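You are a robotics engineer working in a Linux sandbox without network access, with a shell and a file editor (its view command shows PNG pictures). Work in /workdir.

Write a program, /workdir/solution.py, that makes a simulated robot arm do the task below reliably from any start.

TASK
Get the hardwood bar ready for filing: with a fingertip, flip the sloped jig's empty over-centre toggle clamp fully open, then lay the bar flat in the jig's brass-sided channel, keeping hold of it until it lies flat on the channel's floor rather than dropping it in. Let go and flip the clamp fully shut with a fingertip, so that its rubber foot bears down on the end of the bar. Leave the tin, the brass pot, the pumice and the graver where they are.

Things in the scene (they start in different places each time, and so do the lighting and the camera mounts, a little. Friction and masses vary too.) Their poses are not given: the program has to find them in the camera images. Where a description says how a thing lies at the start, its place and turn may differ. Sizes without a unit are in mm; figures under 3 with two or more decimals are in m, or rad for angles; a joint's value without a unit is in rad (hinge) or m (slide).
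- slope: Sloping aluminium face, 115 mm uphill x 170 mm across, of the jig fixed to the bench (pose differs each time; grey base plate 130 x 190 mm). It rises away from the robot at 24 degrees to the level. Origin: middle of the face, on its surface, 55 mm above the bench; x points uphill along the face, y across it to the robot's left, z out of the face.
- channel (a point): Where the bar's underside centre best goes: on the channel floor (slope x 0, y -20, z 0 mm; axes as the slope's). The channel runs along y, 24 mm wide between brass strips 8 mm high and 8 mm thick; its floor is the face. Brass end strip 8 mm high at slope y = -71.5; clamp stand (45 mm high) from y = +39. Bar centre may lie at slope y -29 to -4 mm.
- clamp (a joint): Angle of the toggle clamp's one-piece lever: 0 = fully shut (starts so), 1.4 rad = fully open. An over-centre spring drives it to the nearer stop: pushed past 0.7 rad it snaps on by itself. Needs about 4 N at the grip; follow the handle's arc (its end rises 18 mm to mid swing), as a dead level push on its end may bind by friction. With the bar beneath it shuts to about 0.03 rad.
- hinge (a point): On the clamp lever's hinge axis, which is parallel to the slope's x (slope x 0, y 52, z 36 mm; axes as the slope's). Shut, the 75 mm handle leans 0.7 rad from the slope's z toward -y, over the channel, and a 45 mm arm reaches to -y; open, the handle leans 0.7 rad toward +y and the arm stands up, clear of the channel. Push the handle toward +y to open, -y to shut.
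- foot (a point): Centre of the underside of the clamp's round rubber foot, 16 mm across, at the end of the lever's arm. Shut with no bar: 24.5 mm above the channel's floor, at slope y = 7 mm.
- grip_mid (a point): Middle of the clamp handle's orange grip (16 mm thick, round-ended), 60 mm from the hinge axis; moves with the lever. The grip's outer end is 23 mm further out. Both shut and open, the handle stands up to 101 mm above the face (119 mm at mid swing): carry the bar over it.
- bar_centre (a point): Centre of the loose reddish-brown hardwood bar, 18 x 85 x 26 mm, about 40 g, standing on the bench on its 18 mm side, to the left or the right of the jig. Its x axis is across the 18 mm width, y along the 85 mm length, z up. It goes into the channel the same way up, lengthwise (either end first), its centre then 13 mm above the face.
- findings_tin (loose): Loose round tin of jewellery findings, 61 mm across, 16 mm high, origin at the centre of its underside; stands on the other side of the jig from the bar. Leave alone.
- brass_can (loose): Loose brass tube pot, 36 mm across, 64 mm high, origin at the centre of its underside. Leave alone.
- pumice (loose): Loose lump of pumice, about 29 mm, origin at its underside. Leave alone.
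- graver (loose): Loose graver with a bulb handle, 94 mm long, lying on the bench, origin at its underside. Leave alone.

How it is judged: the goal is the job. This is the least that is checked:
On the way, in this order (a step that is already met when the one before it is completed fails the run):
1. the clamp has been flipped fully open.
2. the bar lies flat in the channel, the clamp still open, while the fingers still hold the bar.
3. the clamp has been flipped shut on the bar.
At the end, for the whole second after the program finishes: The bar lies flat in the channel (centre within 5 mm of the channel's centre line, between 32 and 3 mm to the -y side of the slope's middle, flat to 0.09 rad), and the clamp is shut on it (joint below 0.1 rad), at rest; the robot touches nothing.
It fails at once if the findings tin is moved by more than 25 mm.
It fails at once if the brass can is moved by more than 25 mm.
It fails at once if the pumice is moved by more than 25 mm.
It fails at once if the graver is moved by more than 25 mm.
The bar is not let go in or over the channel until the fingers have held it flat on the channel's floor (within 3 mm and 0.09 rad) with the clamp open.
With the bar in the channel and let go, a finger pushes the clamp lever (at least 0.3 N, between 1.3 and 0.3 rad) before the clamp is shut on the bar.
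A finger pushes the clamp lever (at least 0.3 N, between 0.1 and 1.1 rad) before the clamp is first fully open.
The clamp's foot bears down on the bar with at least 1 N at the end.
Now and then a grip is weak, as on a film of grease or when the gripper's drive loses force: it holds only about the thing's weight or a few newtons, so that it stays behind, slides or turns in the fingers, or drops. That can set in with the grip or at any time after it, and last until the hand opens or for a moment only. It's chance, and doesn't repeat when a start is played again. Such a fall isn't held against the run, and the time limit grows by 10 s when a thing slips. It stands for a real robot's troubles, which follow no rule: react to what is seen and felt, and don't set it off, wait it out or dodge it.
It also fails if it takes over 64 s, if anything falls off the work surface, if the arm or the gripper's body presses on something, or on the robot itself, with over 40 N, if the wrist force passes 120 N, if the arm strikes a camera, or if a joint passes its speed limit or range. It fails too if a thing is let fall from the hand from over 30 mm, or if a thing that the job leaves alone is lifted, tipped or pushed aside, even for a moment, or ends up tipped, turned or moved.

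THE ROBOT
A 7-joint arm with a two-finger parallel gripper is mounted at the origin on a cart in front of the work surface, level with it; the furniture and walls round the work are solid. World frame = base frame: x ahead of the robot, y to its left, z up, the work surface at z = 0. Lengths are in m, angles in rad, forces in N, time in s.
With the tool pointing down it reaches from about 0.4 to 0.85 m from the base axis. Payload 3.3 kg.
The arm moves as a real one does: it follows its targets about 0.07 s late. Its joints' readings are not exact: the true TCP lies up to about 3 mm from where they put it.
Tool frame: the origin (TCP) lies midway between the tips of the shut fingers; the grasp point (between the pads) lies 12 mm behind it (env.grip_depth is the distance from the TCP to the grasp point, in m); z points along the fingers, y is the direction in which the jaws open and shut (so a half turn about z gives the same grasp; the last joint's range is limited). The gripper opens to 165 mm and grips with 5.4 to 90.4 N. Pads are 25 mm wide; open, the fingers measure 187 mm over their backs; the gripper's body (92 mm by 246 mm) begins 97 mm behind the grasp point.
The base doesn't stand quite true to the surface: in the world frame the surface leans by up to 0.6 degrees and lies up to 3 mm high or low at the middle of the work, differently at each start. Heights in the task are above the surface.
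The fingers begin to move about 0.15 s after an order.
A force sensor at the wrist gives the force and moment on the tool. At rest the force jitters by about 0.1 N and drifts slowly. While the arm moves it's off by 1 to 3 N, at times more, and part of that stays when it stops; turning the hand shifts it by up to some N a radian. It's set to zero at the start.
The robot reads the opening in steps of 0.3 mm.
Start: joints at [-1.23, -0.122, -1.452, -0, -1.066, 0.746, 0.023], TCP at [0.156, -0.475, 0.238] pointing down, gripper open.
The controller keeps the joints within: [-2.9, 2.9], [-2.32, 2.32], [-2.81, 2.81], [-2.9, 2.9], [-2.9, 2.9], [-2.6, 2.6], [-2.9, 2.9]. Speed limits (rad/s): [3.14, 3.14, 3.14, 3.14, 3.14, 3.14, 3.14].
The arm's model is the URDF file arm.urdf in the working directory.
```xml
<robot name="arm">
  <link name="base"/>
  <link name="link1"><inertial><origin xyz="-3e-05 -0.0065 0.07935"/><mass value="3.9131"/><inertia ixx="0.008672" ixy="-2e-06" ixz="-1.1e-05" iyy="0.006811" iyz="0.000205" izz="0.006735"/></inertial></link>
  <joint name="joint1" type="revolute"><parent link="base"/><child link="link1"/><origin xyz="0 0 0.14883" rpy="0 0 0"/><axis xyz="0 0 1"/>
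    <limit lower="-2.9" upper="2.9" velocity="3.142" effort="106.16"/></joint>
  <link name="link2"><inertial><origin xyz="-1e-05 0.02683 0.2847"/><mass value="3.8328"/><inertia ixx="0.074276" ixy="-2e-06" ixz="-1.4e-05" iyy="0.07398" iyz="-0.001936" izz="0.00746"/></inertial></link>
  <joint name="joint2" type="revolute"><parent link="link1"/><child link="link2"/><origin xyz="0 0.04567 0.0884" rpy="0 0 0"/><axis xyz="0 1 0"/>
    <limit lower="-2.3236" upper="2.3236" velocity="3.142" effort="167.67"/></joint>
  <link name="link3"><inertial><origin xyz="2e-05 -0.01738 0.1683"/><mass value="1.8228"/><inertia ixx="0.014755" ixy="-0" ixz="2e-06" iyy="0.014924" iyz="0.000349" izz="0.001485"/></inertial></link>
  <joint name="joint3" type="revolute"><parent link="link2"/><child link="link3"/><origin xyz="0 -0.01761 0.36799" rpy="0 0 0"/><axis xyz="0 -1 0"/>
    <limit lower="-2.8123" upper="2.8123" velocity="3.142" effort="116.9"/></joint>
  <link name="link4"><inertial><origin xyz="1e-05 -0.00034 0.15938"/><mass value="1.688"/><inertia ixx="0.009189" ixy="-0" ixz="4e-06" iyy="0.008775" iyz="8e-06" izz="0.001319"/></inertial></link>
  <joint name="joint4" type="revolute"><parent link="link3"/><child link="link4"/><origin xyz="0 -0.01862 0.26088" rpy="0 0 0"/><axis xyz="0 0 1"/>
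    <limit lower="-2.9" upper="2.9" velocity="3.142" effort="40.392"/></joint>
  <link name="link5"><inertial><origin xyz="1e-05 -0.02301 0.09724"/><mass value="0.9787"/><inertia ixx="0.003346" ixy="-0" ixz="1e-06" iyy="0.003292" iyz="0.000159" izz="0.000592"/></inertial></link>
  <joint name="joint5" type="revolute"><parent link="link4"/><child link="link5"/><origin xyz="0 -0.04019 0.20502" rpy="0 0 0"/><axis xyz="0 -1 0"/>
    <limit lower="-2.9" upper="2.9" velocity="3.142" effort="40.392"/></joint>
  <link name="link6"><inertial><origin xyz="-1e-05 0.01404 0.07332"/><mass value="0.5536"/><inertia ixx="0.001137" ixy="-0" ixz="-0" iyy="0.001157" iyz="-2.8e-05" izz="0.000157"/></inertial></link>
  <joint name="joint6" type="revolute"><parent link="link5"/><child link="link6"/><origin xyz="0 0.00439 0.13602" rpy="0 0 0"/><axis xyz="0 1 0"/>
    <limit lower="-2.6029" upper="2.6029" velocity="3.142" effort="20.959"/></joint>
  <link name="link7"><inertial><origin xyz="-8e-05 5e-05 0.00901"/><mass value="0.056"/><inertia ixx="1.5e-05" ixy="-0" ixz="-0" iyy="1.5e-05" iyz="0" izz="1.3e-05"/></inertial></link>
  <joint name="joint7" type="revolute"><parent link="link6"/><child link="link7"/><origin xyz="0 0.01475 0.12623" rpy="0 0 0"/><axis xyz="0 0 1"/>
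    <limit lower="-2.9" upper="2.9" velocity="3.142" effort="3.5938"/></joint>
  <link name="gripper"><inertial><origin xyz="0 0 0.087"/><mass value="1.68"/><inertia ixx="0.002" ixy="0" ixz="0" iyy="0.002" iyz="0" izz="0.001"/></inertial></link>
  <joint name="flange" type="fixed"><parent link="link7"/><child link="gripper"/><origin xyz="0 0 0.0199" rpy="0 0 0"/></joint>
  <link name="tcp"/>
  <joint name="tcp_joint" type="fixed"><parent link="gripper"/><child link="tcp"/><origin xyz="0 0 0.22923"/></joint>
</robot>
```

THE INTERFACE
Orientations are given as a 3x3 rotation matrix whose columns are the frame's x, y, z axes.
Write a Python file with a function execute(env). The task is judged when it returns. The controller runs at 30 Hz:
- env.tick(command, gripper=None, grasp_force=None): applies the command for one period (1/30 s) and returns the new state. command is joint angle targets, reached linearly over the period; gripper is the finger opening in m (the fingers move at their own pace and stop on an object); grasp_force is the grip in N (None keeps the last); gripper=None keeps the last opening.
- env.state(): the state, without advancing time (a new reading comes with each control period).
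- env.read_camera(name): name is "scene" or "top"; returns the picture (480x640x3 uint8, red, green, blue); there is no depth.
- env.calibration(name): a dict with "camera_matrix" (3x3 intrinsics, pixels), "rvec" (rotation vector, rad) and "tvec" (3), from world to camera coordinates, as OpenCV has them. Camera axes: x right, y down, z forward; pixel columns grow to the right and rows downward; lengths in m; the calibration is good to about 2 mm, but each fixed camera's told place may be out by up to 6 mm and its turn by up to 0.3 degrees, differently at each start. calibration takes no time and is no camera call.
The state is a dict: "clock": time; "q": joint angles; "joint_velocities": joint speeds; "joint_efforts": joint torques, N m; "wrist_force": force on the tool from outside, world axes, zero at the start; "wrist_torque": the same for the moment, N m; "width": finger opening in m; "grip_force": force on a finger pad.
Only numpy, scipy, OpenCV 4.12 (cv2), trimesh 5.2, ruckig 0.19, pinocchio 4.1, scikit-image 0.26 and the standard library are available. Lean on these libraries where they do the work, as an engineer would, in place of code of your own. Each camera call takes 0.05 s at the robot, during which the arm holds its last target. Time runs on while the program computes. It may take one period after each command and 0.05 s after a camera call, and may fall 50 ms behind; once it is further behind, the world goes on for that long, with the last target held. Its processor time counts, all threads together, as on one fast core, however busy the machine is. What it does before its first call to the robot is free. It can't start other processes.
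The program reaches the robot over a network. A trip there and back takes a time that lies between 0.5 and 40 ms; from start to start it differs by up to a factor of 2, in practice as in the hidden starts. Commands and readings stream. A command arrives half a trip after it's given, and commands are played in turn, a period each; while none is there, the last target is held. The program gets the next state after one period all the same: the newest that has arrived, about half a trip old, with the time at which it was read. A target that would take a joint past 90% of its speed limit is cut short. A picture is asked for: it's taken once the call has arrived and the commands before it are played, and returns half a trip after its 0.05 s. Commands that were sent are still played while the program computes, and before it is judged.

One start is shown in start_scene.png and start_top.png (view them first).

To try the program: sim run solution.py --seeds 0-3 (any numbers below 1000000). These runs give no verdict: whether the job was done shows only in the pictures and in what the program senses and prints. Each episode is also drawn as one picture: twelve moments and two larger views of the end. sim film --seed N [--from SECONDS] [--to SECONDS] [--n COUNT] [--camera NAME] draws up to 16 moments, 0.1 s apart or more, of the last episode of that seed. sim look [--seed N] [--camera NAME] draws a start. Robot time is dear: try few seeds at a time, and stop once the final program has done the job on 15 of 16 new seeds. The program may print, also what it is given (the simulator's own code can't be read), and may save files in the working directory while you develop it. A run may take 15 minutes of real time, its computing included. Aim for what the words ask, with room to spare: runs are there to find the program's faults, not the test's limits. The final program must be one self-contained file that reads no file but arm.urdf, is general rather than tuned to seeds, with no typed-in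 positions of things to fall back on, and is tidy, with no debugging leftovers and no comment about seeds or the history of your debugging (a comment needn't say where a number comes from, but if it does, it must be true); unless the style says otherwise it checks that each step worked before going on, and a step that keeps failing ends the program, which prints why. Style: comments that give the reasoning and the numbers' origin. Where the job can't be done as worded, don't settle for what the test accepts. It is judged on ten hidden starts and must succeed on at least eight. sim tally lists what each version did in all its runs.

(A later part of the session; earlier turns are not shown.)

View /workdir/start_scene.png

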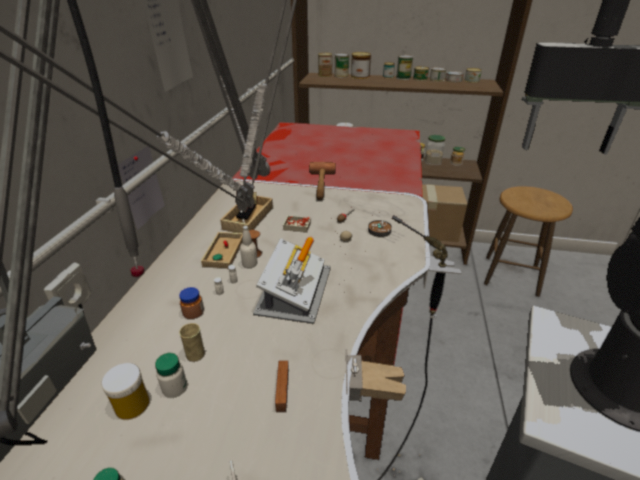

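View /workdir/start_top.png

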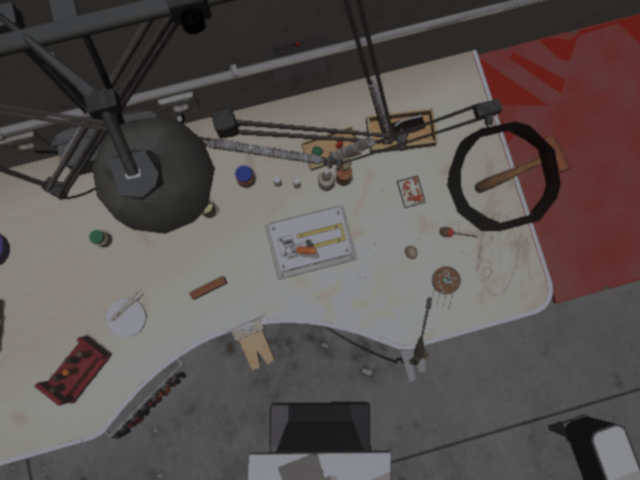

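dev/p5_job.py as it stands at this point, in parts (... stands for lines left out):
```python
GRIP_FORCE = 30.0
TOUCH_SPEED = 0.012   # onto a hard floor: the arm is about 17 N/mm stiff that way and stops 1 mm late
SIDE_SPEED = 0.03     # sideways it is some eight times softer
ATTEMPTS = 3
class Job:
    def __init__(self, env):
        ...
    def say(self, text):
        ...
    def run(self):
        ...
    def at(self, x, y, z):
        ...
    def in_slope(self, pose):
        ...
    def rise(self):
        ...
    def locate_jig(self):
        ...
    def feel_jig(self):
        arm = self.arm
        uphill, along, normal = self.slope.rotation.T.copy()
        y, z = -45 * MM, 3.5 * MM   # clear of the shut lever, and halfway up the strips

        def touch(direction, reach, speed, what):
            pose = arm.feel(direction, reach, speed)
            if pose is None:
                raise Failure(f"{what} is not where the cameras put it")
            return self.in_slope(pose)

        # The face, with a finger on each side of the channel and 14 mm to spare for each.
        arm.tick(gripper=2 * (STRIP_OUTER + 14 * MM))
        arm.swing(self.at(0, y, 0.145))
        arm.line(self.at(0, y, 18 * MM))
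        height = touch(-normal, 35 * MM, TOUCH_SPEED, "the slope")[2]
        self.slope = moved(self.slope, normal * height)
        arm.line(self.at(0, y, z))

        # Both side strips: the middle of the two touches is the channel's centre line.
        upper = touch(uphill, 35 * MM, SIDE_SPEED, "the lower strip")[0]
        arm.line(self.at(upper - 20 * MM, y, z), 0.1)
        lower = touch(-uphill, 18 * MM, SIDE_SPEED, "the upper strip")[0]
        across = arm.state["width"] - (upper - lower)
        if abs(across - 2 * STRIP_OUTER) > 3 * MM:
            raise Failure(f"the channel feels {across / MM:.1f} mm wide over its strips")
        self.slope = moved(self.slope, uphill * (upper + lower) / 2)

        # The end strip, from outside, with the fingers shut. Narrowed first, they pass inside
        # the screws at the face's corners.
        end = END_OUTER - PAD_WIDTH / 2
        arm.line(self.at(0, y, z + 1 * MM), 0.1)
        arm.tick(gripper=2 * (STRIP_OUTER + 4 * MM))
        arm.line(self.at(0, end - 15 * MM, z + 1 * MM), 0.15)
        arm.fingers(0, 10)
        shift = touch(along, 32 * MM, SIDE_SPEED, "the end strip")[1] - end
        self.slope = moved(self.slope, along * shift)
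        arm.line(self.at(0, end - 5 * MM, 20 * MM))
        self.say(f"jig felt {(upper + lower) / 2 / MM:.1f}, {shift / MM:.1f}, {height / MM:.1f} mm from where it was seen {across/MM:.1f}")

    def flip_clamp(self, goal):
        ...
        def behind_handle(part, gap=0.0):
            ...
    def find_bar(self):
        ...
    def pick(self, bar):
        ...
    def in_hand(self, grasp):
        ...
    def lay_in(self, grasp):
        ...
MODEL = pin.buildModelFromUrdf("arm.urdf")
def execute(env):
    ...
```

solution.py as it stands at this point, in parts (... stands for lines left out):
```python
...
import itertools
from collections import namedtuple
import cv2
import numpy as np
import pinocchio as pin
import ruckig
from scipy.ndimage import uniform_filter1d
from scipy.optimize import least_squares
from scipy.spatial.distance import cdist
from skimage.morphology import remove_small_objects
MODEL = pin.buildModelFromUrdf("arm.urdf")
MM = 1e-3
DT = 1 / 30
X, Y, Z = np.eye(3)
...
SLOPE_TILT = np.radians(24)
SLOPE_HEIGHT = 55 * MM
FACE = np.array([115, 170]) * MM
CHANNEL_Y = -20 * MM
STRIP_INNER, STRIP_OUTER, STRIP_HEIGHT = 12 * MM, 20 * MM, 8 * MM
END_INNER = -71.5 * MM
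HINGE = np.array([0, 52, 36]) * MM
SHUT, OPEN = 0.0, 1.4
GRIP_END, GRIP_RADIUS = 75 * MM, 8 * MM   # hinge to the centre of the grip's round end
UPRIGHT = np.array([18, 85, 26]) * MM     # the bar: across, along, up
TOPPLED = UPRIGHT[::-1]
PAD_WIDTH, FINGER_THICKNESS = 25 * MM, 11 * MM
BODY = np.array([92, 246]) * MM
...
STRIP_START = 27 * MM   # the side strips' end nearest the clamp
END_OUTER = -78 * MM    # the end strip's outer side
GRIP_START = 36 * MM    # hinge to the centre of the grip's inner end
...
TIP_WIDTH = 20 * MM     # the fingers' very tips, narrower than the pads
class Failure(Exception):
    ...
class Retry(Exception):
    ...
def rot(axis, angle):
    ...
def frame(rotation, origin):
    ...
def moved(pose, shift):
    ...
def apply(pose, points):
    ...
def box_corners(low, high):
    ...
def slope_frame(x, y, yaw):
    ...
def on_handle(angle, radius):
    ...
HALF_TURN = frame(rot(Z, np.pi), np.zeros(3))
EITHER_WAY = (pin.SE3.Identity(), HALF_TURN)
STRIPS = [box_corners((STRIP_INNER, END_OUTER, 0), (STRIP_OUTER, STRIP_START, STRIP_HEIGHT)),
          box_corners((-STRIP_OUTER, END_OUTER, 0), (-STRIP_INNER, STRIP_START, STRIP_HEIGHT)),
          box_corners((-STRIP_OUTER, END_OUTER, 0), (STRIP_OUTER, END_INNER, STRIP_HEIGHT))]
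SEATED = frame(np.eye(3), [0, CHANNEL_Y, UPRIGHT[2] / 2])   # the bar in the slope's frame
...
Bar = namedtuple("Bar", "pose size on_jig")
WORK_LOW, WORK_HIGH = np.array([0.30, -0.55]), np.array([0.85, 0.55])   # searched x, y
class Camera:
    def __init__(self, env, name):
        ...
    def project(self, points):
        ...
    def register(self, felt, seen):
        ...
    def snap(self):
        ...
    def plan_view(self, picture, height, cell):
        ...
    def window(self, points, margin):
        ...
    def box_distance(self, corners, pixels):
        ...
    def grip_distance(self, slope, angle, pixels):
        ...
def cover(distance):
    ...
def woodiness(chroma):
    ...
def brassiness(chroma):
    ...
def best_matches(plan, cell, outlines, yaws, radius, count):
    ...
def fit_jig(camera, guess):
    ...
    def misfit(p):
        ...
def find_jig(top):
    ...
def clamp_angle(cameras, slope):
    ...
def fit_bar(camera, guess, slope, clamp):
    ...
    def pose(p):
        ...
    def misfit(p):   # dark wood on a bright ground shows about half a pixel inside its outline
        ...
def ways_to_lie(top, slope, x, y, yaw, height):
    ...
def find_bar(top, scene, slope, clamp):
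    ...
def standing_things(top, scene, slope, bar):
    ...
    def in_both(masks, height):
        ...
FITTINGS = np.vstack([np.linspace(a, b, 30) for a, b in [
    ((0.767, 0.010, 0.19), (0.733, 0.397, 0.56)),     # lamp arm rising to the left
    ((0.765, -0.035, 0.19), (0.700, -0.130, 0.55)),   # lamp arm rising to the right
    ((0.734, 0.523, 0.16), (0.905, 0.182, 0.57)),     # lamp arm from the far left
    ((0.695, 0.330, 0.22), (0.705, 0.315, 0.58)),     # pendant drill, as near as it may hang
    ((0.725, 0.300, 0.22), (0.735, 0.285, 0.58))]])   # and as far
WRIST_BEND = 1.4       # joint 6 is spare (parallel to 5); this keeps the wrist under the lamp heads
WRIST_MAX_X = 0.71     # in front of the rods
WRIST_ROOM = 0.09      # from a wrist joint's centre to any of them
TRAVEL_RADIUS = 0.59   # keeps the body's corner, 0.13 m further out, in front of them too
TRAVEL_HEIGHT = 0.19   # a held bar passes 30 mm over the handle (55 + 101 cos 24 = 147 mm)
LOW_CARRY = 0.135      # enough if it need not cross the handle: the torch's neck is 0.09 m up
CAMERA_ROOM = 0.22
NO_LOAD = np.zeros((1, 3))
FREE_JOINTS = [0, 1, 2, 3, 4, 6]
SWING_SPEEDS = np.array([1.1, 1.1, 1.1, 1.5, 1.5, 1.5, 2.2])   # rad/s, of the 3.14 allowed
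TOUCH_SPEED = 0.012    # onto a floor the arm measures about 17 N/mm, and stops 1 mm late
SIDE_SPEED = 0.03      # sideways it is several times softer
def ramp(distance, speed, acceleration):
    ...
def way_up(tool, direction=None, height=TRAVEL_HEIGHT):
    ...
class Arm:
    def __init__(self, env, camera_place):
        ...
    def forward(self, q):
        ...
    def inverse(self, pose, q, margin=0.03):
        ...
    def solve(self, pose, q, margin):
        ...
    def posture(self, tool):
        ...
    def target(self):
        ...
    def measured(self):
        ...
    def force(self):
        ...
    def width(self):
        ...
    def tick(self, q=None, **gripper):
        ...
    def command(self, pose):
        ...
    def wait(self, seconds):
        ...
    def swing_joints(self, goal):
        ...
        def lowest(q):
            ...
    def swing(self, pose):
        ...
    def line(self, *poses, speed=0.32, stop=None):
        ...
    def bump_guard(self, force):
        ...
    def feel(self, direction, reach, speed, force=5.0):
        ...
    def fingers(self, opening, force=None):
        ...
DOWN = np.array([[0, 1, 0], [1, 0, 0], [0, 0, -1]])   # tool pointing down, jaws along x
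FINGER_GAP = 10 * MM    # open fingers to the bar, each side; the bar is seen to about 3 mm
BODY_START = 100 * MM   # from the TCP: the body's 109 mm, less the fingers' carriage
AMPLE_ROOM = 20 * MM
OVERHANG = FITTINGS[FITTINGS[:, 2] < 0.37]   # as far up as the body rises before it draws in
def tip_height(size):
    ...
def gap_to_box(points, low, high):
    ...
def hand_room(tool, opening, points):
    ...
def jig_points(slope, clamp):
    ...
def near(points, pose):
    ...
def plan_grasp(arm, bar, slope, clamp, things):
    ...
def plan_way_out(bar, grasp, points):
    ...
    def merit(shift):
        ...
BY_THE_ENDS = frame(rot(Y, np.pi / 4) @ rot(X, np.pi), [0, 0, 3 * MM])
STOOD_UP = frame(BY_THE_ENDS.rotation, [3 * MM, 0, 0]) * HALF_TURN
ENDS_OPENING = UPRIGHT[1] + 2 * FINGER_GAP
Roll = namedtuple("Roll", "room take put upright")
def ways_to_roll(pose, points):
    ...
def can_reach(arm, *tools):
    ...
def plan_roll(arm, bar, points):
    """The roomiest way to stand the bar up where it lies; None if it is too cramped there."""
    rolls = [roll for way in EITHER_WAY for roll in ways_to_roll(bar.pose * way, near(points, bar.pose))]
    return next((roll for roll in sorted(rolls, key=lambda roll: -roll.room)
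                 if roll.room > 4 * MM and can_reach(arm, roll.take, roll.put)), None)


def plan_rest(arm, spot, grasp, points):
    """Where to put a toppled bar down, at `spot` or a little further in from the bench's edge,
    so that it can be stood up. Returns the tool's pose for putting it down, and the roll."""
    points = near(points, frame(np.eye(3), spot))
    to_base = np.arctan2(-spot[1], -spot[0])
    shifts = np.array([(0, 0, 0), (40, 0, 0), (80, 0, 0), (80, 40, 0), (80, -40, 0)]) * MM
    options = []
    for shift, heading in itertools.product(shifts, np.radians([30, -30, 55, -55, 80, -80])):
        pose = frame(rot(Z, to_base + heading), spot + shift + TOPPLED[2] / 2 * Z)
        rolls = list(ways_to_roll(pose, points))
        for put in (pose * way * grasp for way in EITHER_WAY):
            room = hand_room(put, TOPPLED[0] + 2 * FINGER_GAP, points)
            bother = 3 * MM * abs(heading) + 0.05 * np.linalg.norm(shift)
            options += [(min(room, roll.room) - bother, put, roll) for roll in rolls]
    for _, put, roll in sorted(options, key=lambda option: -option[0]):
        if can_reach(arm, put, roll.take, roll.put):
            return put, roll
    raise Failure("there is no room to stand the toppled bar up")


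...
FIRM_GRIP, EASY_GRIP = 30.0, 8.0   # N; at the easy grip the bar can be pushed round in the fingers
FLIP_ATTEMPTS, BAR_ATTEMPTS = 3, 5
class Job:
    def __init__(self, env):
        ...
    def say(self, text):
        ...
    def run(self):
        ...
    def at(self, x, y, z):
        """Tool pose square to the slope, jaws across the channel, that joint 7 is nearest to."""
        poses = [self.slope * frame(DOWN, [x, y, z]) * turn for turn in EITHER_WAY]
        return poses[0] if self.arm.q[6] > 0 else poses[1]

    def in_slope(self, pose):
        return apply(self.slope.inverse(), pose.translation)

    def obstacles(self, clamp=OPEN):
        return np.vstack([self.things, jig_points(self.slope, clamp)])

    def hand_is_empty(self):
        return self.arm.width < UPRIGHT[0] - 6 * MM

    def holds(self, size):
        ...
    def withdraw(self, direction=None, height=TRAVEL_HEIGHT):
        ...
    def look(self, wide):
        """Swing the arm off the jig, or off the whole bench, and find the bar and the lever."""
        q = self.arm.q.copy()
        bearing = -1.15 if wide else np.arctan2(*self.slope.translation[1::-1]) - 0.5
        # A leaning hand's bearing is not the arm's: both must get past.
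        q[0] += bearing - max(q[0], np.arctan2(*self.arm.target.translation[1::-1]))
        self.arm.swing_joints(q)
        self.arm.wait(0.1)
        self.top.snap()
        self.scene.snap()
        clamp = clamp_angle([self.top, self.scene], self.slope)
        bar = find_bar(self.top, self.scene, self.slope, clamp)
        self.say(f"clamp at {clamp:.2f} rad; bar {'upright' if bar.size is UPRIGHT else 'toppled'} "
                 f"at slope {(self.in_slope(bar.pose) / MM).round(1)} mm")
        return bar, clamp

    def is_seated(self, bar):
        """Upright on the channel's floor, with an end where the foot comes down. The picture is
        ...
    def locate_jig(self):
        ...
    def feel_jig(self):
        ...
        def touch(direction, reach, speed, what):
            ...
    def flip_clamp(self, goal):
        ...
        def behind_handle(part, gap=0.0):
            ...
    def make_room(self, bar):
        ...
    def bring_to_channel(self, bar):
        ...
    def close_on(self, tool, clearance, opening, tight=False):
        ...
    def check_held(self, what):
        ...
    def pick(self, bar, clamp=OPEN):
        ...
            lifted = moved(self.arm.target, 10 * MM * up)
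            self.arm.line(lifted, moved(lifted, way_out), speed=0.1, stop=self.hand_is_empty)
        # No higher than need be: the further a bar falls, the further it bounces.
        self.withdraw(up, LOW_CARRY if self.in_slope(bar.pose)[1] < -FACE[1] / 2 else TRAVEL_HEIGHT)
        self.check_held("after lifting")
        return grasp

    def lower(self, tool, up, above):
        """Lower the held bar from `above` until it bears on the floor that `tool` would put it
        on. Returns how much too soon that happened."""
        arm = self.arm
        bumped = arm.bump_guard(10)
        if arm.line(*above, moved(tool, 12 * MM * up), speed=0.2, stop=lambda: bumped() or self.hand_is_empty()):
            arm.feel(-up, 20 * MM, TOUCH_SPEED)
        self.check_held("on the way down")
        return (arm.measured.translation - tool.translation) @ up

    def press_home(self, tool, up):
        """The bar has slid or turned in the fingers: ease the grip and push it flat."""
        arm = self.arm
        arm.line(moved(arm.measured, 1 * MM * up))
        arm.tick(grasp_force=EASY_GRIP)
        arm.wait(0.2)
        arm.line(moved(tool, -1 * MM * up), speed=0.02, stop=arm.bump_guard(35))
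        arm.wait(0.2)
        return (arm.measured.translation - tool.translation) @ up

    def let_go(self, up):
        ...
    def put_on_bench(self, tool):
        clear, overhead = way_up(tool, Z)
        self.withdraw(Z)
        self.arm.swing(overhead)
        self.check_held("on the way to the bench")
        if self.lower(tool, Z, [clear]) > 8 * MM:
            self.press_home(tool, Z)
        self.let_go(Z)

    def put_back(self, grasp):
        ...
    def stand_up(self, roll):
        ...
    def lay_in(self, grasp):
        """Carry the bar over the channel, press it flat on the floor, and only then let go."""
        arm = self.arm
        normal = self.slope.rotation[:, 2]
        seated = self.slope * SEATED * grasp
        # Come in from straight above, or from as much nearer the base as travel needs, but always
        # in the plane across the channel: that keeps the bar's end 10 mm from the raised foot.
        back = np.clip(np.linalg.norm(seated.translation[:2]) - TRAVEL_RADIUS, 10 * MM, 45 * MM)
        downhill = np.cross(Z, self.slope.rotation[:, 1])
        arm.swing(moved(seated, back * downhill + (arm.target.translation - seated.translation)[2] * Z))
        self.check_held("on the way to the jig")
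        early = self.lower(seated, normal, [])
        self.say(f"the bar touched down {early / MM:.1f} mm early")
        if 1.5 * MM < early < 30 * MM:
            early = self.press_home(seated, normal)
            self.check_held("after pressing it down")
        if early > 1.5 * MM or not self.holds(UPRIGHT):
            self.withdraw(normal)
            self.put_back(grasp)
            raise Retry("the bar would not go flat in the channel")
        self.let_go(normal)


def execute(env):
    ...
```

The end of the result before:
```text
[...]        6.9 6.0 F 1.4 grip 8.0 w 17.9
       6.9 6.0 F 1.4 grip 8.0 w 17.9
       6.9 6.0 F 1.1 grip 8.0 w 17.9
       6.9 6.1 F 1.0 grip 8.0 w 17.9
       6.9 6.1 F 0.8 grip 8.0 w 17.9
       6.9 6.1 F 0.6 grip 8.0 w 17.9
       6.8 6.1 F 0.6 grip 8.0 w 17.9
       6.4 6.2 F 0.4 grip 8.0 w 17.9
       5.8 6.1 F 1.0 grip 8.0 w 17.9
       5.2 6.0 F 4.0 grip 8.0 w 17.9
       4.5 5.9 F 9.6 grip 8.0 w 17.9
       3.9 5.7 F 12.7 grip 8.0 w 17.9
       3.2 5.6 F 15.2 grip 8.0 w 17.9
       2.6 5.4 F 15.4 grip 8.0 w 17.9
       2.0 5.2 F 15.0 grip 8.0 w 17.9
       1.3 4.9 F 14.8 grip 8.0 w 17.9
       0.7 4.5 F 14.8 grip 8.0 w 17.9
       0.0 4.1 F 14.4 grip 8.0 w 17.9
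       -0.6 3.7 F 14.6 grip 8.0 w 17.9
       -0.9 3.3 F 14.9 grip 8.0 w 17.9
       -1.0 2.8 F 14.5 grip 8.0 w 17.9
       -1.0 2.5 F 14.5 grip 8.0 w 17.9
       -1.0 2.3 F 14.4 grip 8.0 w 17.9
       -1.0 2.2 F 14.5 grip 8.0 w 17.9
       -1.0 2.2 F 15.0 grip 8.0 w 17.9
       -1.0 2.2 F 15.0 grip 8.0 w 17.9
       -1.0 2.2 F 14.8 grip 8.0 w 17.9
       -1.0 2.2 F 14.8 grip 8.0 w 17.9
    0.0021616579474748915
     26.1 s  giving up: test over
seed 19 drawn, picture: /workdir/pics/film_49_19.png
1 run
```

```bash
cd /workdir; python - <<'E'
s=open('solution.py').read()
def R(a,b):
    global s
    assert s.count(a)==1,a
    s=s.replace(a,b)
R('''        arm.line(moved(tool, -1 * MM * up), speed=0.02, stop=arm.bump_guard(35))
        arm.wait(0.2)
        return (arm.measured.translation - tool.translation) @ up
''','''        # It slides at about 15 N, under which the arm gives by 3 mm: aim past, stop on arrival.
        jammed = arm.bump_guard(35)
        arm.line(moved(tool, -6 * MM * up), speed=0.02, stop=lambda: jammed() or self.above(tool, up) < 0.5 * MM)
        arm.wait(0.2)
''')
R('''        """Lower the held bar from `above` until it bears on the floor that `tool` would put it
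        on. Returns how much too soon that happened."""''','''        """Lower the held bar until it bears on something, which should happen at the pose `tool`."""''')
R("def lower(self, tool, up, above):","def lower(self, tool, up, *via):")
R("arm.line(*above, moved(tool, 12","arm.line(*via, moved(tool, 12")
R('''        self.check_held("on the way down")
        return (arm.measured.translation - tool.translation) @ up
''','''        self.check_held("on the way down")
''')
R('''        if self.lower(tool, Z, [clear]) > 8 * MM:
''','''        self.lower(tool, Z, clear)
        if self.above(tool, Z) > 8 * MM:   # more than the bench's height can be out
''')
R('''        early = self.lower(seated, normal, [])
        self.say(f"the bar touched down {early / MM:.1f} mm early")
        if 1.5 * MM < early < 30 * MM:
            early = self.press_home(seated, normal)
            self.check_held("after pressing it down")
        if early > 1.5 * MM or not self.holds(UPRIGHT):
''','''        self.lower(seated, normal)
        # The floor's height is known by touch. A bar that is tilted by 0.04 rad, has slid down
        # in the fingers or sits on a strip stops the hand more than 1.5 mm too high.
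        if 1.5 * MM < self.above(seated, normal) < 30 * MM:
            self.say("the bar touched down early: pushing it flat")
            self.press_home(seated, normal)
            self.check_held("after pressing it down")
        self.say(f"the bar bears down with the hand {self.above(seated, normal) / MM:+.1f} mm from the height expected")
        if self.above(seated, normal) > 1.5 * MM or not self.holds(UPRIGHT):
''')
R('''    def obstacles(self, clamp''','''    def above(self, tool, up):
        """How far the hand is above a tool pose, by the joints' readings."""
        return (self.arm.measured.translation - tool.translation) @ up

    def obstacles(self, clamp''')
R('''        clamp = clamp_angle([self.top, self.scene], self.slope)
        bar = find_bar(self.top, self.scene, self.slope, clamp)
''','''        try:
            clamp = clamp_angle([self.top, self.scene], self.slope)
            bar = find_bar(self.top, self.scene, self.slope, clamp)
        except Failure:
            if wide:
                raise
            return self.look(wide=True)
''')
open('solution.py','w').write(s)
E
(cat solution.py dev/askew.py; echo "PITCH=0.0;UP=0.007") > dev/a2.py; sim run dev/a2.py --seeds 19;  sim run solution.py --seeds 2,9,14
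```

```bash
cd /workdir; sed -n '/^# =* The job/,$p' solution.py
```

```text
seed 19: ran (36.65 s, 0.36 s of it while the program computed)
  peaks (forces smoothed over 0.04 s; joint_speed as a share of its limit): {'wrist_N': 19.12, 'joint_speed': 0.71}
  printed:
      9.8 s  jig felt [ 2.4 -6.7  1.6] mm from where it was seen
     13.3 s  clamp pushed, now at 1.40 rad
     13.3 s  grasping 0 mm from the middle, leaning 12 degrees, with 20 mm of room
     24.9 s  the bar touched down early: pushing it flat
     26.1 s  the bar bears down with the hand -1.0 mm from the height expected
     28.8 s  clamp at 1.40 rad; bar upright at slope [ -3.9 -23.6  13. ] mm
     33.7 s  clamp pushed, now at 0.04 rad
     35.1 s  clamp at 0.04 rad; bar upright at slope [ -4.  -23.6  13. ] mm
     35.1 s  done: the bar lies in the channel and the clamp is shut on it
seed 19 drawn, picture: /workdir/pics/film_50_19.png
1 run
seed 2: ran (34.68 s, 0.42 s of it while the program computed)
  peaks (forces smoothed over 0.04 s; joint_speed as a share of its limit): {'wrist_N': 18.87, 'joint_speed': 0.65}
  printed:
      9.9 s  jig felt [ 3.1 -9.  -0.1] mm from where it was seen
     13.4 s  clamp pushed, now at 1.40 rad
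     13.4 s  grasping -26 mm from the middle, leaning 24 degrees, with 26 mm of room
     24.0 s  the bar bears down with the hand -1.5 mm from the height expected
     26.6 s  clamp at 1.40 rad; bar upright at slope [ -4.4 -21.   13. ] mm
     31.8 s  clamp pushed, now at 0.00 rad
     33.2 s  clamp at 0.04 rad; bar upright at slope [ -4.7 -21.   13. ] mm
     33.2 s  done: the bar lies in the channel and the clamp is shut on it
seed 9: ran (36.83 s, 0.61 s of it while the program computed)
  peaks (forces smoothed over 0.04 s; joint_speed as a share of its limit): {'wrist_N': 17.35, 'joint_speed': 0.72}
  printed:
      9.8 s  jig felt [-0.3 -5.7  1. ] mm from where it was seen
     13.3 s  clamp pushed, now at 1.40 rad
     13.3 s  grasping -13 mm from the middle, leaning 12 degrees, with 7 mm of room
     26.3 s  the bar bears down with the hand -1.3 mm from the height expected
     28.9 s  clamp at 1.40 rad; bar upright at slope [ -3.9 -23.4  13. ] mm
     34.0 s  clamp pushed, now at 0.00 rad
     35.3 s  clamp at 0.04 rad; bar upright at slope [ -3.8 -23.4  13. ] mm
     35.3 s  done: the bar lies in the channel and the clamp is shut on it
seed 14: ran (34.85 s, 0.53 s of it while the program computed)
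  peaks (forces smoothed over 0.04 s; joint_speed as a share of its limit): {'wrist_N': 21.01, 'joint_speed': 0.71}
  printed:
      9.6 s  jig felt [ 1.5 -8.7  0.8] mm from where it was seen
     13.2 s  clamp pushed, now at 1.40 rad
     13.2 s  grasping 0 mm from the middle, leaning 24 degrees, with 33 mm of room
     24.2 s  the bar bears down with the hand -1.6 mm from the height expected
     26.8 s  clamp at 1.40 rad; bar upright at slope [ -3.6 -18.5  13. ] mm
     32.0 s  clamp pushed, now at 0.00 rad
     33.3 s  clamp at 0.04 rad; bar upright at slope [ -3.7 -17.   13. ] mm
     33.3 s  done: the bar lies in the channel and the clamp is shut on it
seed 2 drawn, picture: /workdir/pics/film_53_2.png
seed 9 drawn, picture: /workdir/pics/film_53_9.png
seed 14 drawn, picture: /workdir/pics/film_53_14.png
3 run
```

```text
# =============================== The job ===============================

FIRM_GRIP, EASY_GRIP = 30.0, 8.0   # N; at the easy grip the bar can be pushed round in the fingers
FLIP_ATTEMPTS, BAR_ATTEMPTS = 3, 5


class Job:
    def __init__(self, env):
        self.top, self.scene = Camera(env, "top"), Camera(env, "scene")
        self.arm = Arm(env, self.scene.pose.inverse().translation)
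        self.slope = None    # the slope's frame, in the arm's readings
        self.things = None   # points in the things to keep clear of
        self.spot = None     # where the bar first stood: a piece of bench known to be free

    def say(self, text):
        print(f"{self.arm.state['clock']:5.1f} s  {text}")

    def run(self):
        self.locate_jig()
        bar = find_bar(self.top, self.scene, self.slope, SHUT)
        self.things = np.vstack([standing_things(self.top, self.scene, self.slope, bar), OVERHANG])
        self.spot = bar.pose.translation - bar.size[2] / 2 * Z
        bar = self.make_room(bar)
        self.flip_clamp(OPEN)
        for _ in range(BAR_ATTEMPTS):
            try:
                self.bring_to_channel(bar)
                laid = True
            except Retry as trouble:
                self.say(trouble)
                laid = False
            bar, clamp = self.look(wide=not laid)
            if clamp < OPEN / 2:
                self.flip_clamp(OPEN)
            # A bar that has merely fallen into the channel is picked up and laid in properly.
            if laid and self.is_seated(bar):
                break
        else:
            raise Failure("the bar could not be laid in the channel")
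        self.flip_clamp(SHUT)
        bar, clamp = self.look(wide=False)
        if clamp > 0.15 or not self.is_seated(bar):
            raise Failure("the clamp is not shut on the bar as it should be")
        self.say("done: the bar lies in the channel and the clamp is shut on it")

    # ---- Small helpers ----

    def at(self, x, y, z):
        """Tool pose square to the slope, jaws across the channel, that joint 7 is nearest to."""
        poses = [self.slope * frame(DOWN, [x, y, z]) * turn for turn in EITHER_WAY]
        return poses[0] if self.arm.q[6] > 0 else poses[1]

    def in_slope(self, pose):
        return apply(self.slope.inverse(), pose.translation)

    def above(self, tool, up):
        """How far the hand is above a tool pose, by the joints' readings."""
        return (self.arm.measured.translation - tool.translation) @ up

    def obstacles(self, clamp=OPEN):
        return np.vstack([self.things, jig_points(self.slope, clamp)])

    def hand_is_empty(self):
        return self.arm.width < UPRIGHT[0] - 6 * MM

    def holds(self, size):
        return abs(self.arm.width - size[0]) < 2 * MM

    def withdraw(self, direction=None, height=TRAVEL_HEIGHT):
        self.arm.line(*way_up(self.arm.target, direction, height))

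    # ---- Finding things ----

    def look(self, wide):
        """Swing the arm off the jig, or off the whole bench, and find the bar and the lever."""
        q = self.arm.q.copy()
        bearing = -1.15 if wide else np.arctan2(*self.slope.translation[1::-1]) - 0.5
        # A leaning hand's bearing is not the arm's: both must get past.
        q[0] += bearing - max(q[0], np.arctan2(*self.arm.target.translation[1::-1]))
        self.arm.swing_joints(q)
        self.arm.wait(0.1)
        self.top.snap()
        self.scene.snap()
        try:
            clamp = clamp_angle([self.top, self.scene], self.slope)
            bar = find_bar(self.top, self.scene, self.slope, clamp)
        except Failure:
            if wide:
                raise
            return self.look(wide=True)
        self.say(f"clamp at {clamp:.2f} rad; bar {'upright' if bar.size is UPRIGHT else 'toppled'} "
                 f"at slope {(self.in_slope(bar.pose) / MM).round(1)} mm")
        return bar, clamp

    def is_seated(self, bar):
        """Upright on the channel's floor, with an end where the foot comes down. The picture is
        good to some 3 mm, and the strips leave an upright bar no pose that is only nearly right."""
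        x, y, z = self.in_slope(bar.pose)
        return (bar.on_jig and bar.size is UPRIGHT and abs(x) < 8 * MM and -33 * MM < y < 0
                and abs(z - UPRIGHT[2] / 2) < 2 * MM)

    def locate_jig(self):
        """Find the jig in the pictures, then by touch.

        The cameras can be a centimetre out and the arm 3 mm, but the bar has only 3 mm to spare
        on each side. Touching the jig places it in the arm's own readings, which cancels both,
        and shows how far each camera is out for finding the bar.
        """
        self.top.snap()
        self.scene.snap()
        by_top = find_jig(self.top)
        by_scene, explained = fit_jig(self.scene, by_top)
        if explained < 0.4:   # the top camera alone is still near enough to touch from
            by_scene = by_top
        # The top camera has the better view of the turn.
        self.slope = slope_frame(*(by_top + (by_scene - by_top) * [0.5, 0.5, 0.25]))
        seen = self.slope
        self.feel_jig()
        self.say(f"jig felt {(apply(seen.inverse(), self.slope.translation) / MM).round(1)} mm from where it was seen")
        self.top.register(self.slope.translation, slope_frame(*by_top).translation)
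        self.scene.register(self.slope.translation, slope_frame(*by_scene).translation)

    def feel_jig(self):
        arm = self.arm
        uphill, along, normal = self.slope.rotation.T.copy()
        y, z = -45 * MM, 3.5 * MM   # clear of the shut lever, and about halfway up the strips

        def touch(direction, reach, speed, what):
            pose = arm.feel(direction, reach, speed)
            if pose is None:
                raise Failure(f"{what} is not where the cameras put it")
            return self.in_slope(pose)

        # The face, with a finger on each side of the channel and 14 mm to spare for each.
        arm.tick(gripper=2 * (STRIP_OUTER + 14 * MM))
        arm.swing(self.at(0, y, 0.145))
        arm.line(self.at(0, y, 16 * MM))
        self.slope = moved(self.slope, normal * touch(-normal, 32 * MM, TOUCH_SPEED, "the slope")[2])
        arm.line(self.at(0, y, z))

        # Both side strips: the middle of the two touches is the channel's centre line, and their
        # distance proves that it was the strips that were touched.
        upper = touch(uphill, 35 * MM, SIDE_SPEED, "the lower strip")[0]
        arm.line(self.at(upper - 21 * MM, y, z), speed=0.1)
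        lower = touch(-uphill, 18 * MM, SIDE_SPEED, "the upper strip")[0]
        across = arm.width - (upper - lower)
        if abs(across - 2 * STRIP_OUTER) > 3 * MM:
            raise Failure(f"the channel feels {across / MM:.1f} mm wide over its strips")
        self.slope = moved(self.slope, uphill * (upper + lower) / 2)

        # The end strip, from outside, with the fingers shut. Narrowed first, they pass inside
        # the screws at the face's corners.
        end = END_OUTER - TIP_WIDTH / 2
        arm.line(self.at(0, y, z + 1 * MM), speed=0.1)
        arm.tick(gripper=2 * (STRIP_OUTER + 4 * MM))
        arm.line(self.at(0, end - 19 * MM, z + 1 * MM), speed=0.15)
        arm.fingers(0, EASY_GRIP)
        self.slope = moved(self.slope, along * (touch(along, 36 * MM, SIDE_SPEED, "the end strip")[1] - end))
        arm.line(self.at(0, end - 6 * MM, 5 * MM), self.at(0, end - 6 * MM, 30 * MM))

    # ---- The clamp ----

    def flip_clamp(self, goal):
        """Push the handle's end over centre with the side of the shut fingertips."""
        arm = self.arm
        start, way = OPEN - goal, np.sign(goal - OPEN / 2)

        def behind_handle(part, gap=0.0):
            # The push ends 0.25 rad past the centre; the spring does the rest. The fingertips
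            # climb a little faster than the handle's end, so friction helps instead of binding.
            end = on_handle(start + way * part * (OPEN / 2 + 0.25), GRIP_END)
            return self.at(*(end - way * (GRIP_RADIUS + PAD_WIDTH / 2 + gap) * Y - (15 - 7 * part) * MM * Z))

        for _ in range(FLIP_ATTEMPTS):
            arm.tick(gripper=0, grasp_force=EASY_GRIP)
            ready = behind_handle(0, gap=8 * MM)
            if self.in_slope(arm.target)[2] > 0.1:   # not straight from feeling the end strip
                arm.swing(self.at(*self.in_slope(ready)[:2], 0.145))
            arm.line(ready)
            arm.line(behind_handle(0), speed=0.05)
            bound = arm.bump_guard(30)   # it should take about 4 N
            for part in ramp(1, 0.8, 3):
                arm.command(behind_handle(part))
                if bound():
                    break
            arm.wait(0.1)
            arm.line(self.at(*self.in_slope(arm.target)[:2], 0.145))
            self.scene.snap()
            angle = clamp_angle([self.scene], self.slope)
            self.say(f"clamp pushed, now at {angle:.2f} rad")
            if abs(angle - goal) < 0.3:   # the spring leaves it nowhere but at a stop, or on the bar
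                return
        raise Failure("the clamp does not flip")

    # ---- The bar ----

    def make_room(self, bar):
        """The open handle juts out beside the jig, higher than the hand's body at the bench. If
        it would bar every grasp, turn the bar out of its way while the clamp is still shut."""
        room = plan_grasp(self.arm, bar, self.slope, OPEN, self.things)[2]
        if room > 5 * MM or plan_grasp(self.arm, bar, self.slope, SHUT, self.things)[2] < room + 5 * MM:
            return bar
        self.say("turning the bar out of the handle's way")
        self.withdraw()
        try:
            self.put_back(self.pick(bar, SHUT))
        except Retry as trouble:
            self.say(trouble)
        return self.look(wide=True)[0]

    def bring_to_channel(self, bar):
        if bar.size is TOPPLED and not bar.on_jig:
            roll = plan_roll(self.arm, bar, self.obstacles())
            if roll:
                bar = self.stand_up(roll)
        grasp = self.pick(bar)
        if self.holds(TOPPLED):   # it lay too awkwardly to be stood up there
            put, roll = plan_rest(self.arm, self.spot, grasp, self.obstacles())
            self.put_on_bench(put)
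            grasp = self.pick(self.stand_up(roll))
        if not self.holds(UPRIGHT):
            self.put_back(grasp)
            raise Retry("the bar sat askew in the fingers")
        self.lay_in(grasp)

    def close_on(self, tool, clearance, opening, tight=False):
        """Go in to a tool pose and grip. Unless `clearance` is None the fingertips first find the
        bench, whose height is uncertain by some mm, and then stand that far above it."""
        arm = self.arm
        clear, overhead = way_up(tool)
        arm.tick(gripper=opening)
        arm.swing(overhead)
        short = moved(tool, -tool.rotation[:, 2] * 30 * MM)
        arm.line(*([clear] if tight else [clear, short]))
        # The last part is slow enough to stop on something unforeseen: all of it, if room is tight.
        low = tool if clearance is None else moved(tool, (11 * MM - clearance) * Z)
        if not arm.line(short, low, speed=0.06, stop=arm.bump_guard(8)):
            self.things = np.vstack([self.things, apply(arm.measured, [opening / 2 * Y, -opening / 2 * Y])])
            self.withdraw()
            raise Retry("the hand met something on its way to the bar")
        if clearance is not None:
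            bench = arm.feel(-Z, 22 * MM, TOUCH_SPEED)
            if bench is None:
                raise Failure("there is no bench under the bar")
            arm.line(moved(tool, (bench.translation[2] + clearance - tool.translation[2]) * Z))
        arm.fingers(0, FIRM_GRIP)

    def check_held(self, what):
        if self.hand_is_empty():
            self.arm.load = NO_LOAD
            self.withdraw()
            raise Retry(f"the bar is not in the hand {what}")

    def pick(self, bar, clamp=OPEN):
        """Take the bar by its sides and raise it; returns the tool's pose in the bar's frame."""
        bar, grasp, room = plan_grasp(self.arm, bar, self.slope, clamp, self.things)
        way_out = plan_way_out(bar, grasp, self.obstacles(clamp))
        self.say(f"grasping {grasp.translation[1] / MM:.0f} mm from the middle, leaning "
                 f"{np.degrees(np.arccos(-grasp.rotation[2, 2])):.0f} degrees, with {room / MM:.0f} mm of room")
        self.close_on(bar.pose * grasp, None if bar.on_jig else tip_height(bar.size),
                      bar.size[0] + 2 * FINGER_GAP, tight=room < AMPLE_ROOM)
        self.arm.load = apply(grasp.inverse(), box_corners(-bar.size / 2, bar.size / 2))
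        up = bar.pose.rotation[:, 2]
        if way_out.any():
            lifted = moved(self.arm.target, 10 * MM * up)
            self.arm.line(lifted, moved(lifted, way_out), speed=0.1, stop=self.hand_is_empty)
        # No higher than need be: the further a bar falls, the further it bounces.
        self.withdraw(up, LOW_CARRY if self.in_slope(bar.pose)[1] < -FACE[1] / 2 else TRAVEL_HEIGHT)
        self.check_held("after lifting")
        return grasp

    def lower(self, tool, up, *via):
        """Lower the held bar until it bears on something, which should happen at the pose `tool`."""
        arm = self.arm
        bumped = arm.bump_guard(10)
        if arm.line(*via, moved(tool, 12 * MM * up), speed=0.2, stop=lambda: bumped() or self.hand_is_empty()):
            arm.feel(-up, 20 * MM, TOUCH_SPEED)
        self.check_held("on the way down")

    def press_home(self, tool, up):
        """The bar has slid or turned in the fingers: ease the grip and push it flat."""
        arm = self.arm
        arm.line(moved(arm.measured, 1 * MM * up))
        arm.tick(grasp_force=EASY_GRIP)
        arm.wait(0.2)
        # It slides at about 15 N, under which the arm gives by 3 mm: aim past, stop on arrival.
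        jammed = arm.bump_guard(35)
        arm.line(moved(tool, -6 * MM * up), speed=0.02, stop=lambda: jammed() or self.above(tool, up) < 0.5 * MM)
        arm.wait(0.2)

    def let_go(self, up):
        self.arm.wait(0.2)
        self.arm.fingers(self.arm.width + 14 * MM)
        self.arm.load = NO_LOAD
        self.arm.line(*way_up(moved(self.arm.target, 10 * MM * up), up))

    def put_on_bench(self, tool):
        clear, overhead = way_up(tool, Z)
        self.withdraw(Z)
        self.arm.swing(overhead)
        self.check_held("on the way to the bench")
        self.lower(tool, Z, clear)
        if self.above(tool, Z) > 8 * MM:   # more than the bench's height can be out
            self.press_home(tool, Z)
        self.let_go(Z)

    def put_back(self, grasp):
        """Set the bar down where it first stood, turned so that the hand has the most room."""
        poses = [frame(rot(Z, yaw), self.spot + UPRIGHT[2] / 2 * Z) * grasp for yaw in np.radians(np.arange(0, 360, 30))]
        points = near(np.vstack([self.obstacles(OPEN), jig_points(self.slope, SHUT)]), poses[0])
        opening = self.arm.width + 2 * FINGER_GAP
        self.put_on_bench(max(poses, key=lambda tool: (can_reach(self.arm, tool), hand_room(tool, opening, points))))

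    def stand_up(self, roll):
        self.say("the bar has toppled: standing it up")
        corner = TOPPLED[2] / 2 + BY_THE_ENDS.translation[2] - TIP_WIDTH / 2 * np.sin(np.pi / 4)
        self.close_on(roll.take, corner, ENDS_OPENING, tight=roll.room < 12 * MM)
        self.put_on_bench(roll.put)
        return roll.upright

    def lay_in(self, grasp):
        """Carry the bar over the channel, press it flat on the floor, and only then let go."""
        arm = self.arm
        normal = self.slope.rotation[:, 2]
        seated = self.slope * SEATED * grasp
        # Come in from straight above, or from as much nearer the base as travel needs, but always
        # in the plane across the channel: that keeps the bar's end 10 mm from the raised foot.
        back = np.clip(np.linalg.norm(seated.translation[:2]) - TRAVEL_RADIUS, 10 * MM, 45 * MM)
        downhill = np.cross(Z, self.slope.rotation[:, 1])
        arm.swing(moved(seated, back * downhill + (arm.target.translation - seated.translation)[2] * Z))
        self.check_held("on the way to the jig")
        self.lower(seated, normal)
        # The floor's height is known by touch. A bar that is tilted by 0.04 rad, has slid down
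        # in the fingers or sits on a strip stops the hand more than 1.5 mm too high.
        if 1.5 * MM < self.above(seated, normal) < 30 * MM:
            self.say("the bar touched down early: pushing it flat")
            self.press_home(seated, normal)
            self.check_held("after pressing it down")
        self.say(f"the bar bears down with the hand {self.above(seated, normal) / MM:+.1f} mm from the height expected")
        if self.above(seated, normal) > 1.5 * MM or not self.holds(UPRIGHT):
            self.withdraw(normal)
            self.put_back(grasp)
            raise Retry("the bar would not go flat in the channel")
        self.let_go(normal)


def execute(env):
    cv2.setNumThreads(1)   # all threads' processor time counts
    job = Job(env)
    try:
        job.run()
    except Failure as failure:
        job.say(f"giving up: {failure}")
```

```bash
cd /workdir; python - <<'E'
s=open('solution.py').read()
def R(a,b):
    global s
    assert s.count(a)==1,a
    s=s.replace(a,b)
R("end = END_OUTER - TIP_WIDTH / 2","end = END_OUTER - PAD_WIDTH / 2")
R("end - 19 * MM","end - 18 * MM")
R("if self.in_slope(arm.target)[2] > 0.1:   # not","if arm.target.translation[2] > LOW_CARRY:   # not")
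R('''def plan_rest(arm, spot, grasp, points):
    """Where to put a toppled bar down, at `spot` or a little further in from the bench's edge,
    so that it can be stood up. Returns the tool's pose for putting it down, and the roll."""
''','''def shifts_from(spot):
    """Ways to move a little from a free spot, toward the middle of the reach and of the bench."""
    inward = np.sign(WORK_LOW[0] + WORK_HIGH[0] - 2 * spot[0])
    return np.array([(0, 0, 0), (30, 0, 0), (60, 0, 0), (60, 40, 0), (60, -40, 0)]) * [inward, 1, 1] * MM


def plan_put_back(arm, spot, grasp, points):
    """The tool's pose for putting the bar down at or near `spot` with the most room round both."""
    points = near(points, frame(np.eye(3), spot))
    options = []
    for shift, yaw in itertools.product(shifts_from(spot), np.radians(np.arange(0, 360, 30))):
        pose = frame(rot(Z, yaw), spot + shift + UPRIGHT[2] / 2 * Z)
        room = min(hand_room(pose * grasp, TOPPLED[0] + 2 * FINGER_GAP, points), 1.5 * AMPLE_ROOM,
                   gap_to_box(apply(pose.inverse(), points), -UPRIGHT / 2, UPRIGHT / 2 + TRAVEL_HEIGHT * Z))
        options.append((room - 0.1 * np.linalg.norm(shift), pose * grasp))
    for _, tool in sorted(options, key=lambda option: -option[0]):
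        if can_reach(arm, tool):
            return tool
    raise Failure("there is nowhere to put the bar down")


def plan_rest(arm, spot, grasp, points):
    """Where to put a toppled bar down, at or near `spot`, so that it can be stood up.
    Returns the tool's pose for putting it down, and the roll."""
''')
R("""    shifts = np.array([(0, 0, 0), (40, 0, 0), (80, 0, 0), (80, 40, 0), (80, -40, 0)]) * MM
""","")
R("itertools.product(shifts, np.radians([30,","itertools.product(shifts_from(spot), np.radians([30,")
a=s.index("    def put_back");b=s.index("    def stand_up")
s=s[:a]+'''    def put_back(self, grasp):
        """Set the bar down about where it first stood, clear of the handle, open or shut."""
        points = np.vstack([self.obstacles(OPEN), jig_points(self.slope, SHUT)])
        self.put_on_bench(plan_put_back(self.arm, self.spot, grasp, points))

'''+s[b:]
R('''        grasp = self.pick(bar)
        if self.holds(TOPPLED):''','''        grasp = self.pick(bar)
        if self.holds(TOPPLED):''')
R("""            grasp = self.pick(self.stand_up(roll))
""","""            bar = self.stand_up(roll)
            grasp = self.pick(bar)
""")
R("        self.lay_in(grasp)\n","        self.lay_in(grasp, gauged=bar.size is UPRIGHT and not bar.on_jig)\n")
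R('''    def lay_in(self, grasp):
        """Carry the bar over the channel, press it flat on the floor, and only then let go."""''','''    def lay_in(self, grasp, gauged):
        """Carry the bar over the channel, press it flat on the floor, and only then let go.
        `gauged` says that the fingertips' height on the bar was set by touching the bench."""''')
a=s.index("        # The floor's height is known by touch");b=s.index("            self.withdraw(normal)\n            self.put_back")
s=s[:a]+'''        # The floor's height is known by touch, and a flat bar stops the hand about 1 mm below the
        # expected pose, as pads and arm give. 1 mm above it, the bar is tilted by 0.05 rad, has
        # slid down in the fingers or sits on a strip.
        if 1 * MM < self.above(seated, normal) < 30 * MM:
            self.say("the bar touched down early: pushing it flat")
            self.press_home(seated, normal)
            self.check_held("after pressing it down")
        height = self.above(seated, normal)
        self.say(f"the bar bears down with the hand {height / MM:+.1f} mm from the height expected")
        # Much lower, it is the fingertips that have landed, on the strips. A gauged bar can then
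        # only have been pushed up by the floor; any other may still hang above it.
        if height > 1 * MM or (height < -2.5 * MM and not gauged) or not self.holds(UPRIGHT):
'''+s[b:]
R('''        if self.above(tool, Z) > 8 * MM:   # more than the bench's height can be out
            self.press_home(tool, Z)
''','''        if self.above(tool, Z) > 8 * MM:   # more than the bench's height can be out
            self.press_home(tool, Z)
        if self.above(tool, Z) > 20 * MM:
            raise Failure("the bar cannot be lowered to the bench, and must not be dropped")
''')
open('solution.py','w').write(s)
import ast,re
t=ast.parse(s)
names=[n.name for n in ast.walk(t) if isinstance(n,(ast.FunctionDef,ast.ClassDef))]+re.findall(r'\b[A-Z][A-Z_]{2,}\b',s)
print('once only:',[n for n in set(names) if len(re.findall(r'\b'+n+r'\b',s))<2],'longest',max(map(len,s.split('\n'))))
E
OMP_NUM_THREADS=1 python dev/t_off.py | grep -o 'rest.*t ' | tr '\n' ';'; echo
mk(){ (cat solution.py dev/inject.py; echo "DELAY=$2;KEY=$1") > dev/inj$1.py; sim run dev/inj$1.py --seeds $1; }; mk 4 0.45; mk 107 3.25; sim run solution.py --seeds 18
```

```text
once only: ['LINE_AA', 'INTER_LINEAR', 'execute', 'BORDER_CONSTANT', 'LOCAL_WORLD_ALIGNED', 'WARP_INVERSE_MAP', 'TCP', 'MORPH_CLOSE'] longest 119
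rest 20 direct 6 t ;rest 20 direct 6 t ;rest 13 direct - t ;rest 20 direct 7 t ;rest 20 direct 20 t ;rest 20 direct - t ;rest 20 direct - t ;rest 20 direct - t ;rest 3 direct - t ;rest 11 direct - t ;rest 13 direct - t ;rest 20 direct - t ;rest 20 direct - t ;rest 20 direct - t ;rest 20 direct - t ;rest 20 direct - t ;rest 17 direct - t ;rest 20 direct - t ;rest 20 direct - t ;rest 20 direct - t ;
seed 4: stopped at 64.00 s: out of time (64.0 s, 0.64 s of it while the program computed)
  peaks (forces smoothed over 0.04 s; joint_speed as a share of its limit): {'wrist_N': 18.34, 'joint_speed': 0.72}
  printed:
     10.0 s  jig felt [4.2 3.4 3.4] mm from where it was seen
     13.5 s  clamp pushed, now at 1.40 rad
     13.5 s  grasping 0 mm from the middle, leaning 0 degrees, with 48 mm of room
    dropped at 19.175
     20.2 s  the bar is not in the hand after lifting
     21.4 s  clamp at 1.40 rad; bar toppled at slope [ -41.6 -241.5  -31.8] mm
     21.4 s  grasping 0 mm from the middle, leaning 0 degrees, with 26 mm of room
     34.0 s  the bar has toppled: standing it up
     47.0 s  grasping 0 mm from the middle, leaning 0 degrees, with 39 mm of room
     56.1 s  the bar bears down with the hand -0.8 mm from the height expected
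     58.9 s  clamp at 1.40 rad; bar upright at slope [ -4.5 -18.8  13. ] mm
     63.7 s  clamp pushed, now at 0.00 rad
seed 4 drawn, picture: /workdir/pics/film_54_4.png
1 run
seed 107: stopped at 64.00 s: out of time (64.0 s, 0.87 s of it while the program computed)
  peaks (forces smoothed over 0.04 s; joint_speed as a share of its limit): {'wrist_N': 15.14, 'joint_speed': 0.72}
  printed:
     10.1 s  jig felt [0.3 2.3 1.3] mm from where it was seen
     13.7 s  clamp pushed, now at 1.40 rad
     13.7 s  grasping 0 mm from the middle, leaning 0 degrees, with 51 mm of room
    dropped at 22.6167
     23.9 s  the bar is not in the hand on the way down
     25.8 s  clamp at 1.40 rad; bar upright at slope [ -0.5 -21.   13. ] mm
     25.8 s  grasping 0 mm from the middle, leaning 0 degrees, with 23 mm of room
     37.6 s  the bar has toppled: standing it up
     51.2 s  grasping 0 mm from the middle, leaning 0 degrees, with 47 mm of room
seed 107 drawn, picture: /workdir/pics/film_55_107.png
1 run
seed 18: ran (53.65 s, 0.47 s of it while the program computed)
  peaks (forces smoothed over 0.04 s; joint_speed as a share of its limit): {'wrist_N': 14.85, 'joint_speed': 0.72}
  printed:
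     10.0 s  jig felt [ 3.1 -1.8  3.8] mm from where it was seen
     10.0 s  turning the bar out of the handle's way
     11.0 s  grasping -26 mm from the middle, leaning 0 degrees, with 17 mm of room
     26.9 s  clamp at 0.00 rad; bar upright at slope [-101.4  150.6   -0.8] mm
     32.3 s  clamp pushed, now at 1.40 rad
     32.3 s  grasping 0 mm from the middle, leaning 12 degrees, with 39 mm of room
     43.1 s  the bar bears down with the hand -3.3 mm from the height expected
     45.8 s  clamp at 1.40 rad; bar upright at slope [ -3.9 -19.7  13. ] mm
     50.7 s  clamp pushed, now at 0.00 rad
     52.1 s  clamp at 0.04 rad; bar upright at slope [ -4.4 -17.9  13. ] mm
     52.1 s  done: the bar lies in the channel and the clamp is shut on it
seed 18 drawn, picture: /workdir/pics/film_56_18.png
1 run
```

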